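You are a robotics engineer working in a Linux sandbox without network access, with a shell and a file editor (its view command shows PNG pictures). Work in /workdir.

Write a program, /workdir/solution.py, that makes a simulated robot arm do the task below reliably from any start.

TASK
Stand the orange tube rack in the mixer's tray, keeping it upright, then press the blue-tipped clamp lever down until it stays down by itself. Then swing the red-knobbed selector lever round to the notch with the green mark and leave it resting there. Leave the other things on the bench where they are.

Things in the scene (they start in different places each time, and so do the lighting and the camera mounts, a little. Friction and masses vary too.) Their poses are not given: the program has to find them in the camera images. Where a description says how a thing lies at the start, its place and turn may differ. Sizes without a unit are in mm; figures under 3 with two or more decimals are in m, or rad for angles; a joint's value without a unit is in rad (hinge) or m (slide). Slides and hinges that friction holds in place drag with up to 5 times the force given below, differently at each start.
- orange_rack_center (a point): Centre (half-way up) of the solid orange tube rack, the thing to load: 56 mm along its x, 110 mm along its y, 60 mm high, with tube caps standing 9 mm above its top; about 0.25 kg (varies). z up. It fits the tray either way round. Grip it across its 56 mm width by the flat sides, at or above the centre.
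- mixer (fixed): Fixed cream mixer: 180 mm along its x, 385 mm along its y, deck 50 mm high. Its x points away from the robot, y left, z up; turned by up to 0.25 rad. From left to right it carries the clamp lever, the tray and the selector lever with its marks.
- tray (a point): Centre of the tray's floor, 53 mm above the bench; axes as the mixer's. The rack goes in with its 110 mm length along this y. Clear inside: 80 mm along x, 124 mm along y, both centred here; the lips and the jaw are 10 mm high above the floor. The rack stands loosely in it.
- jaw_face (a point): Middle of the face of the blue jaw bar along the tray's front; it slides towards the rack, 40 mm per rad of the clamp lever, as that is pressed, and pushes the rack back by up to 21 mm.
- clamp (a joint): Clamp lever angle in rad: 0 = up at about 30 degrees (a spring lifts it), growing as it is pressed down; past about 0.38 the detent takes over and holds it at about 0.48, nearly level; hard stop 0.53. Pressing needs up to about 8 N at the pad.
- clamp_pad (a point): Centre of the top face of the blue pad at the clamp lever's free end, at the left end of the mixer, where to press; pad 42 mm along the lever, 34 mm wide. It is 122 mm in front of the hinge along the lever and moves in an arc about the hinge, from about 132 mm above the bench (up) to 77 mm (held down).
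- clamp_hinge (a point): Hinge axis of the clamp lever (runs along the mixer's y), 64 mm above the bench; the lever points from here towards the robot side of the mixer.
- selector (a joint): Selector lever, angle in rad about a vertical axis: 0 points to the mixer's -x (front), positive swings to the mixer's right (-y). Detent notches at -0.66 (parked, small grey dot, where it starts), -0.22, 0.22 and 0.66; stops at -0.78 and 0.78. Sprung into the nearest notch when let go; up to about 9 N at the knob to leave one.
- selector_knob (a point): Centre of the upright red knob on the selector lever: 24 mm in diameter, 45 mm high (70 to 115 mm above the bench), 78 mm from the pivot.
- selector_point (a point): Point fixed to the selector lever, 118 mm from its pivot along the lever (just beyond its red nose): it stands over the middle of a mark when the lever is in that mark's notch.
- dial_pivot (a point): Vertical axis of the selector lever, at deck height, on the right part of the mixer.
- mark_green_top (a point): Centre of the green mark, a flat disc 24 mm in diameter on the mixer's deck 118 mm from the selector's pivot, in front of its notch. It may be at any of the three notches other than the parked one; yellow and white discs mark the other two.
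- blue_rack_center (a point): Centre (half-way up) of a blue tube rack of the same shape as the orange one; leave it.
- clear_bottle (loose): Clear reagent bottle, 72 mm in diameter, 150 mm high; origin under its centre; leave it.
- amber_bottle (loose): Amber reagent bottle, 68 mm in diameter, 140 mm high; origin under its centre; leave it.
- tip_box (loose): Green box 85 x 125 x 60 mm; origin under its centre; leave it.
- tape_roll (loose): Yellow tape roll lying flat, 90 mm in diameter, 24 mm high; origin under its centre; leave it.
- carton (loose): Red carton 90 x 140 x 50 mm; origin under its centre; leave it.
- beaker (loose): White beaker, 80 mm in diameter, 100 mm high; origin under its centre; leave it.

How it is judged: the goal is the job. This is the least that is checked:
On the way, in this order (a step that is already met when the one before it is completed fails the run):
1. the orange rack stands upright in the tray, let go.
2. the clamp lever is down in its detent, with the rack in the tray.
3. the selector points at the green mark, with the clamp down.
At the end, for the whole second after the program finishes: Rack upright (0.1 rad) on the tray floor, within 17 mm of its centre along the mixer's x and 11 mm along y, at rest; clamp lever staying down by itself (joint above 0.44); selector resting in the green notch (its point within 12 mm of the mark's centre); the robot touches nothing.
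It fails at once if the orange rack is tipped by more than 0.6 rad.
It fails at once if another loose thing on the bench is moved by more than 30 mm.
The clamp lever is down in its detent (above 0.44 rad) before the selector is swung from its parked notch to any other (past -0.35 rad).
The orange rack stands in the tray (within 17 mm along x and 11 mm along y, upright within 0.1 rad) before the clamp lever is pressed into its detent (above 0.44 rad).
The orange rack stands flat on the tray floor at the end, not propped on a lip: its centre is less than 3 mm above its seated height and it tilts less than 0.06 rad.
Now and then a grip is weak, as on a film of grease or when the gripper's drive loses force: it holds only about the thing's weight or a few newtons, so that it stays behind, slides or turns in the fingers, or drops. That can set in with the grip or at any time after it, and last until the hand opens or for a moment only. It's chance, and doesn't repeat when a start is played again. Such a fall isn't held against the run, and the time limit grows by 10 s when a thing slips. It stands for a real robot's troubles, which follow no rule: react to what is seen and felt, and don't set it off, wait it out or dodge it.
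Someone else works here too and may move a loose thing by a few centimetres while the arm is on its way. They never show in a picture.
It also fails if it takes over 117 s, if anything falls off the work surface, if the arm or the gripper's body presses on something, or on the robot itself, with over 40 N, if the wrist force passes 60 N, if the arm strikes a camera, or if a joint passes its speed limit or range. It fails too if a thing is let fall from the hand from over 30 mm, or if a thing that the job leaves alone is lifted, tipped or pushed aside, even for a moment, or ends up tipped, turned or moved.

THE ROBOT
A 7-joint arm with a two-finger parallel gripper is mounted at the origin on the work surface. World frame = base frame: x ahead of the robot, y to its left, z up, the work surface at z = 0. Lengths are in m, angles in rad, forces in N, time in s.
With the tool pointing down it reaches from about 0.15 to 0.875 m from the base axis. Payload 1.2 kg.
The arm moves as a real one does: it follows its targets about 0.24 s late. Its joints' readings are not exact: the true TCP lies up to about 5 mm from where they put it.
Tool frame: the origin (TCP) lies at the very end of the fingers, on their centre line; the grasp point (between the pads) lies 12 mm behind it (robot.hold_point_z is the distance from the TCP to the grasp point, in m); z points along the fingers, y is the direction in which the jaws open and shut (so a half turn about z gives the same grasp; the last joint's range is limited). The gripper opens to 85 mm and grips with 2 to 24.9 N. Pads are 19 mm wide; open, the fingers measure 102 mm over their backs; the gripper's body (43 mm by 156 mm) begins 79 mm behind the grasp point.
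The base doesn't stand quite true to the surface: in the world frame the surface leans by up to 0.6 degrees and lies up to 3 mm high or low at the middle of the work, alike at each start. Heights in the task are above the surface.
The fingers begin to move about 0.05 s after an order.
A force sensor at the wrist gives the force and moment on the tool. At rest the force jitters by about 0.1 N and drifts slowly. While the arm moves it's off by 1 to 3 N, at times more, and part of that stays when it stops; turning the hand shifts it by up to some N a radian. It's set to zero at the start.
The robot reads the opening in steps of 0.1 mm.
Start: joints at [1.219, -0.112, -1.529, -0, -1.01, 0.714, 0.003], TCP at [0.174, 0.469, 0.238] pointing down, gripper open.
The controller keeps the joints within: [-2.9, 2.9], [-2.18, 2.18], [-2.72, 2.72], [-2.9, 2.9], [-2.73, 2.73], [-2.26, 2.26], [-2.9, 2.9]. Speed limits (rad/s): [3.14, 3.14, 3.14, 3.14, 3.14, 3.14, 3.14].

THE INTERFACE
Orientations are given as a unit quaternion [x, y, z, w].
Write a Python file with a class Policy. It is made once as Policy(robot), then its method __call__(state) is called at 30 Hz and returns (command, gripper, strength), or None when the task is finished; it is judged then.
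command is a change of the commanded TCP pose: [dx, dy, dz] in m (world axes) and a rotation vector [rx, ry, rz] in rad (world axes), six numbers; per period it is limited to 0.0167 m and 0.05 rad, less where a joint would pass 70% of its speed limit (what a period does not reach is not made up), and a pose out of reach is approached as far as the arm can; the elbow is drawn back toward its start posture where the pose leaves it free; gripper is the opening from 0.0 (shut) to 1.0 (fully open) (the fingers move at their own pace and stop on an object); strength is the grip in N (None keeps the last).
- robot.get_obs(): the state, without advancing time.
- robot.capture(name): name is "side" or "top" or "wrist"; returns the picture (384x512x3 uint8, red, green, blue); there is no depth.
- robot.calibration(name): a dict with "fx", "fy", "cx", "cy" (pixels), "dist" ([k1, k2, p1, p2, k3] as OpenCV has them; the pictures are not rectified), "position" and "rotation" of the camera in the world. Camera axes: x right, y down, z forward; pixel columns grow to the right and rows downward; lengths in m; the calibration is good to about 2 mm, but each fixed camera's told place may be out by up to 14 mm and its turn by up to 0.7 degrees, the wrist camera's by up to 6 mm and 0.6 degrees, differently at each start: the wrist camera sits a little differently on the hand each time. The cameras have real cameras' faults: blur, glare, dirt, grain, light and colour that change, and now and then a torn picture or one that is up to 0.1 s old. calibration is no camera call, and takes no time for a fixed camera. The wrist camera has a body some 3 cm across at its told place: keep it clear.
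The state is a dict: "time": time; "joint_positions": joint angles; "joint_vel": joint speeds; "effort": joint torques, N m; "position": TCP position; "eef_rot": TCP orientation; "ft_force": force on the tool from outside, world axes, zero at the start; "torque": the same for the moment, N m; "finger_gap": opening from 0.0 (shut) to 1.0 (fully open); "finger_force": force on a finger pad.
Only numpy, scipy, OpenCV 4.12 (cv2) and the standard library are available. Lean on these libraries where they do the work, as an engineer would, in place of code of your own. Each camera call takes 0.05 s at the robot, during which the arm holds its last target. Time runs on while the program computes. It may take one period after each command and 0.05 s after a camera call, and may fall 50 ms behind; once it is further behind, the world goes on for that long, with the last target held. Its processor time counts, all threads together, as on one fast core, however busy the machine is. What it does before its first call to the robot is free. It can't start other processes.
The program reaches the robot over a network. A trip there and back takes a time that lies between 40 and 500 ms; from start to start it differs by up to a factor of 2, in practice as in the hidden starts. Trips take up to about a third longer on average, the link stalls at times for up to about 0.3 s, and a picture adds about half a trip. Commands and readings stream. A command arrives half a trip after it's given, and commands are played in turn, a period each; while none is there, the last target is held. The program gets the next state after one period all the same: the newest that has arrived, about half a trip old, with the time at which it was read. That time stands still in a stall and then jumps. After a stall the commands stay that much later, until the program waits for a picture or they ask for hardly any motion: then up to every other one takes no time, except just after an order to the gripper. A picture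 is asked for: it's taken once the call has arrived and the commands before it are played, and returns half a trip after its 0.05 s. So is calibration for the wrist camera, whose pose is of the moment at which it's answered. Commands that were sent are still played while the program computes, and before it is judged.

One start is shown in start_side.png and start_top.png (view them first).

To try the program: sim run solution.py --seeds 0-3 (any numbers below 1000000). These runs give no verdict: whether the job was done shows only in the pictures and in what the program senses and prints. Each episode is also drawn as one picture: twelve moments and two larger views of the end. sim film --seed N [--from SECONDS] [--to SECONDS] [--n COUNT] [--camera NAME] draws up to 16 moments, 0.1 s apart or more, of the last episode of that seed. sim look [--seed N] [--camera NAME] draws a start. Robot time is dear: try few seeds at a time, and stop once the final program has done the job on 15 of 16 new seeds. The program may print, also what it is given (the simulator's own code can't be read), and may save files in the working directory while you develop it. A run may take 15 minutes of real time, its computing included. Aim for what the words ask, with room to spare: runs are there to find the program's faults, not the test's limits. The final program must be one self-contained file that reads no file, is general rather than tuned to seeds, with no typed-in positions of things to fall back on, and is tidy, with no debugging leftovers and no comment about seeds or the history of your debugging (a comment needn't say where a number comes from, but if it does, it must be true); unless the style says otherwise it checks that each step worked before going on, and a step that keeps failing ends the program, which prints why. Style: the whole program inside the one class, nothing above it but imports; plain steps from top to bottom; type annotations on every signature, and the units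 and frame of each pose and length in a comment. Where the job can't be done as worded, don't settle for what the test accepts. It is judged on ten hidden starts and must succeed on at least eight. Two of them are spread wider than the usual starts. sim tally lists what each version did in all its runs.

View /workdir/start_side.png

View /workdir/start_top.png

```bash
cd /workdir; ls -la; sim --help; sim run --help; sim look --help; sim film --help; nproc; python3 -c "import cv2,scipy,numpy;print(cv2.__version__,scipy.__version__,numpy.__version__)"; python3 -c "import matplotlib"
```

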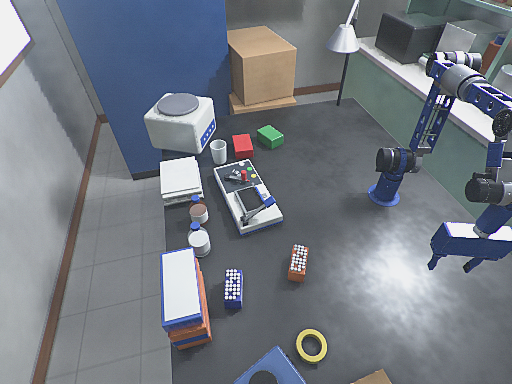

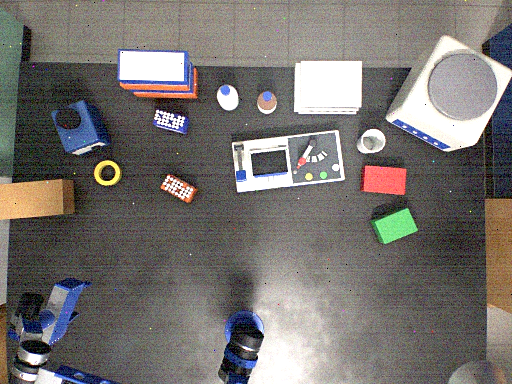

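```text
total 764
drwxr-xr-x  3 agent agent   4096 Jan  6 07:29 .
drwxr-xr-x 23 root  root    4096 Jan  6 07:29 ..
drwxr-xr-x  2 agent agent   4096 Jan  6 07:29 pics
-rw-r--r--  1 agent agent 327109 Jan  1  1970 start_side.png
-rw-r--r--  1 agent agent 441923 Jan  1  1970 start_top.png
usage: sim [-h] {run,look,film,tally} ...

positional arguments:
  {run,look,film,tally}

options:
  -h, --help            show this help message and exit
usage: sim run [-h] [--seeds SEEDS] [--film] program

positional arguments:
  program

options:
  -h, --help     show this help message and exit
  --seeds SEEDS
  --film
usage: sim look [-h] [--seed SEED] [--camera CAMERA]

options:
  -h, --help       show this help message and exit
  --seed SEED
  --camera CAMERA
usage: sim film [-h] [--seed SEED] [--from START] [--to STOP] [--n N]
                [--camera CAMERA]

options:
  -h, --help       show this help message and exit
  --seed SEED
  --from START
  --to STOP
  --n N
  --camera CAMERA
4
4.12.0 1.16.1 2.3.5
Traceback (most recent call last):
  File "<string>", line 1, in <module>
    import matplotlib
ModuleNotFoundError: No module named 'matplotlib'
```

```bash
cd /workdir; mkdir -p d; cat > probe.py <<'E'
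import numpy as np, cv2, pickle, time, os
class Policy:
    def __init__(s, robot):
        s.r=robot
        print([a for a in dir(robot) if not a.startswith('_')], robot.hold_point_z)
    def __call__(s, st):
        print(st)
        out={}
        for n in ['top','side','wrist']:
            c=s.r.calibration(n); im=s.r.capture(n); print(n,c, s.r.get_obs()['time'])
            out[n]=(c,im)
        out['st']=st
        pickle.dump(out,open('d/p_%d.pkl'%(time.time()*1000),'wb'))
        return None
E
time sim run probe.py --seeds 0-1; ls d pics; sim look --seed 2 --camera top; sim tally
```

```bash
cd /workdir; python3 -c "
import cv2
a=cv2.imread('start_top.png')[100:230,140:370];b=cv2.imread('start_side.png')[150:300,190:330]
a=cv2.resize(a,None,fx=5,fy=5,interpolation=cv2.INTER_CUBIC);b=cv2.resize(b,None,fx=6,fy=6,interpolation=cv2.INTER_CUBIC)
cv2.imwrite('d/a.png',a);cv2.imwrite('d/b.png',b)"
```

View /workdir/d/a.png

View /workdir/d/b.png

```text
seed 0: ran (2.87 s)
  peaks (forces smoothed over 0.04 s; joint_speed as a share of its limit): {'wrist_N': 0.08, 'joint_speed': 0.0}
  printed:
    ['MotionError', 'calibration', 'capture', 'get_obs', 'hold_point_z'] 0.0115
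    {'time': 0.0, 'joint_positions': array([ 1.22205530e+00, -1.07907703e-01, -1.52946166e+00,  1.08091123e-04,
           -1.01564112e+00,  7.11152479e-01,  3.51645653e-03]), 'joint_vel': array([-9.97120082e-04, -6.27929184e-04, -5.31735797e-04,  7.64183303e-04,
            1.52053404e-03,  1.69087346e-03, -4.45797895e-05]), 'effort': array([-5.73988013e-02, -1.28379132e+01,  1.80511370e+01, -5.43800439e-01,
            1.25818635e+00,  3.84447823e-02,  3.99769882e-03]), 'position': array([0.17176963, 0.46806337, 0.23617932]), 'eef_rot': array([-0.57227196,  0.82005694, -0.00189883, -0.00279364]), 'ft_force': array([0., 0., 0.]), 'torque': array([-0.00448466, -0.00290085, -0.00674564]), 'finger_force': 0.0, 'finger_gap': 0.9996927440321437}
    top {'fx': 379.44000000000005, 'fy': 379.44000000000005, 'cx': 260.86, 'cy': 169.57999999999998, 'dist': array([ 0.16, -0.22,  0.  ,  0.  ,  0.  ]), 'position': array([ 0.4763279 , -0.07302153,  1.37852106]), 'rotation': array([-0.70205166,  0.71133689, -0.02283787,  0.02453033])} 0.2667
    side {'fx': 292.944, 'fy': 292.98400000000004, 'cx': 257.092, 'cy': 187.996, 'dist': array([-0.03299,  0.0374 ,  0.00034, -0.00014, -0.01302]), 'position': array([0.76078696, 0.69890542, 0.91514093]), 'rotation': array([ 0.10268636,  0.92094489, -0.37180661, -0.05546053])} 0.7167
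    wrist {'fx': 215.68, 'fy': 230.688, 'cx': 255.24400000000003, 'cy': 190.476, 'dist': array([0., 0., 0., 0., 0.]), 'position': array([0.19833463, 0.54908529, 0.38735647]), 'rotation': array([ 0.97195777, -0.17343053, -0.02807496,  0.15630658])} 1.425
seed 1: ran (2.77 s)
  peaks (forces smoothed over 0.04 s; joint_speed as a share of its limit): {'wrist_N': 0.08, 'joint_speed': 0.0}
  printed:
    ['MotionError', 'calibration', 'capture', 'get_obs', 'hold_point_z'] 0.0115
    {'time': 0.0, 'joint_positions': array([ 1.22205887e+00, -1.07904436e-01, -1.52946663e+00,  1.04542460e-04,
           -1.01564011e+00,  7.11161909e-01,  3.50940987e-03]), 'joint_vel': array([-0.00084875, -0.00025112,  0.00140407,  0.00164195,  0.0016479 ,
            0.0009207 ,  0.00024611]), 'effort': array([-5.68212696e-02, -1.28336158e+01,  1.80532029e+01, -5.38684884e-01,
            1.26201441e+00,  4.00952789e-02,  3.93041334e-03]), 'position': array([0.17176796, 0.46805972, 0.23617513]), 'eef_rot': array([-0.57227608,  0.82005404, -0.00190505, -0.00279944]), 'ft_force': array([0., 0., 0.]), 'torque': array([ 0.00665667, -0.01523015,  0.00450599]), 'finger_force': 0.0, 'finger_gap': 0.9996927440321437}
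    top {'fx': 379.44000000000005, 'fy': 379.44000000000005, 'cx': 260.86, 'cy': 169.57999999999998, 'dist': array([ 0.16, -0.22,  0.  ,  0.  ,  0.  ]), 'position': array([ 0.44897552, -0.05948769,  1.39337091]), 'rotation': array([-0.69935178,  0.71373527, -0.02304015,  0.03095501])} 0.2917
    side {'fx': 292.944, 'fy': 292.98400000000004, 'cx': 257.092, 'cy': 187.996, 'dist': array([-0.03299,  0.0374 ,  0.00034, -0.00014, -0.01302]), 'position': array([0.76062673, 0.71234165, 0.93057466]), 'rotation': array([ 0.12695141,  0.91852153, -0.37152355, -0.04660238])} 0.6417
    wrist {'fx': 215.68, 'fy': 230.688, 'cx': 255.24400000000003, 'cy': 190.476, 'dist': array([0., 0., 0., 0., 0.]), 'position': array([0.19833486, 0.54907962, 0.38735129]), 'rotation': array([ 0.97195598, -0.17343008, -0.02807664,  0.15631788])} 1.3083
2 run
d:
p_1799220711642.pkl
p_1799220712449.pkl

pics:
picture: /workdir/pics/look_1.png
version 1, probe.py: 2 runs, on seeds 0-1; peak wrist force 0 N, highest fall 0 mm, largest shift of a thing to be left alone 0 mm
The program as it stands hasn't run.

real	0m7.121s
user	0m0.023s
sys	0m0.009s
```

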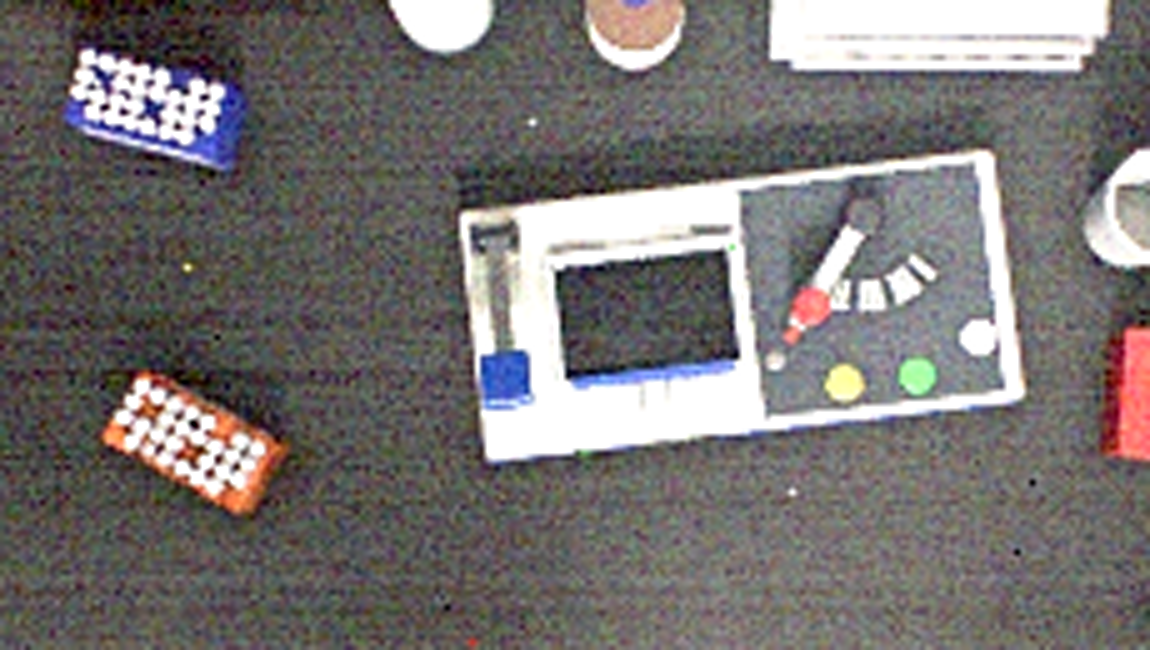

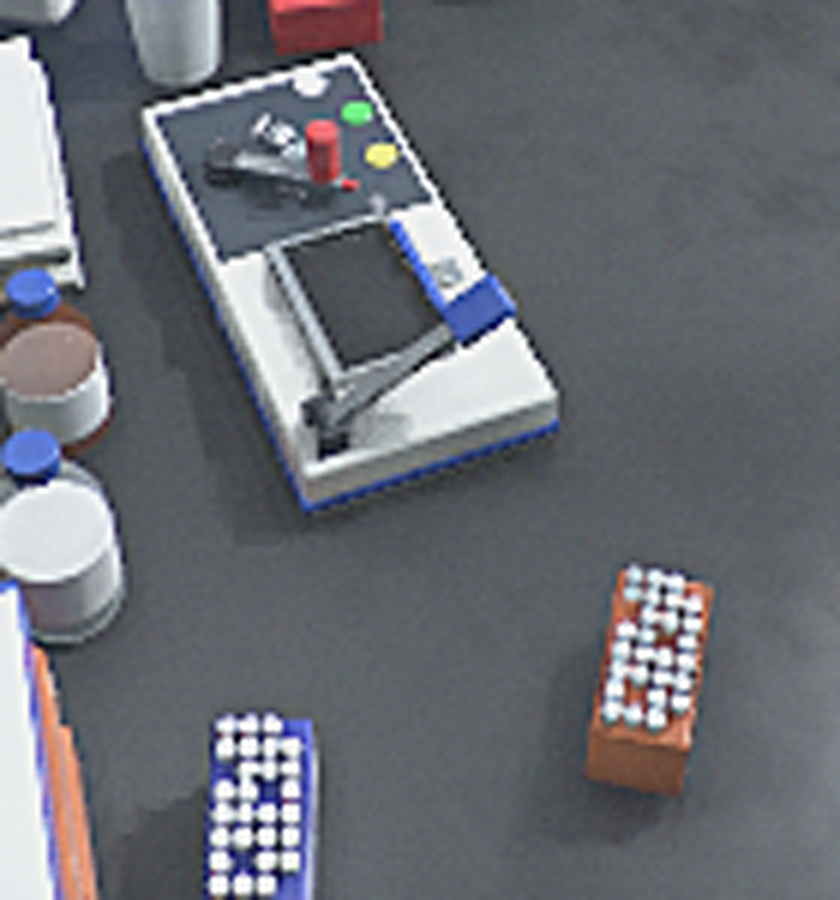

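```bash
cd /workdir; for s in 3 4 5 6 7 8 9 10 11 12 13; do sim look --seed $s --camera top; done; ls pics; python3 -c "
import cv2,numpy as np,glob,pickle
ims=[cv2.imread('pics/look_%d.png'%i) for i in range(1,13)]
print(ims[0].shape)
cv2.imwrite('d/a.png',np.vstack([np.hstack(ims[i:i+3]) for i in range(0,12,3)]))
r=[]
for f in sorted(glob.glob('d/p_*')):
    d=pickle.load(open(f,'rb')); r.append(np.hstack([d[n][1][:,:,::-1] for n in ['top','side','wrist']]))
cv2.imwrite('d/b.png',np.vstack(r))
"
```

View /workdir/d/a.png

View /workdir/d/b.png

```text
picture: /workdir/pics/look_2.png
picture: /workdir/pics/look_3.png
picture: /workdir/pics/look_4.png
picture: /workdir/pics/look_5.png
picture: /workdir/pics/look_6.png
picture: /workdir/pics/look_7.png
picture: /workdir/pics/look_8.png
picture: /workdir/pics/look_9.png
picture: /workdir/pics/look_10.png
picture: /workdir/pics/look_11.png
picture: /workdir/pics/look_12.png
look_1.png
look_10.png
look_11.png
look_12.png
look_2.png
look_3.png
look_4.png
look_5.png
look_6.png
look_7.png
look_8.png
look_9.png
(384, 512, 3)
```

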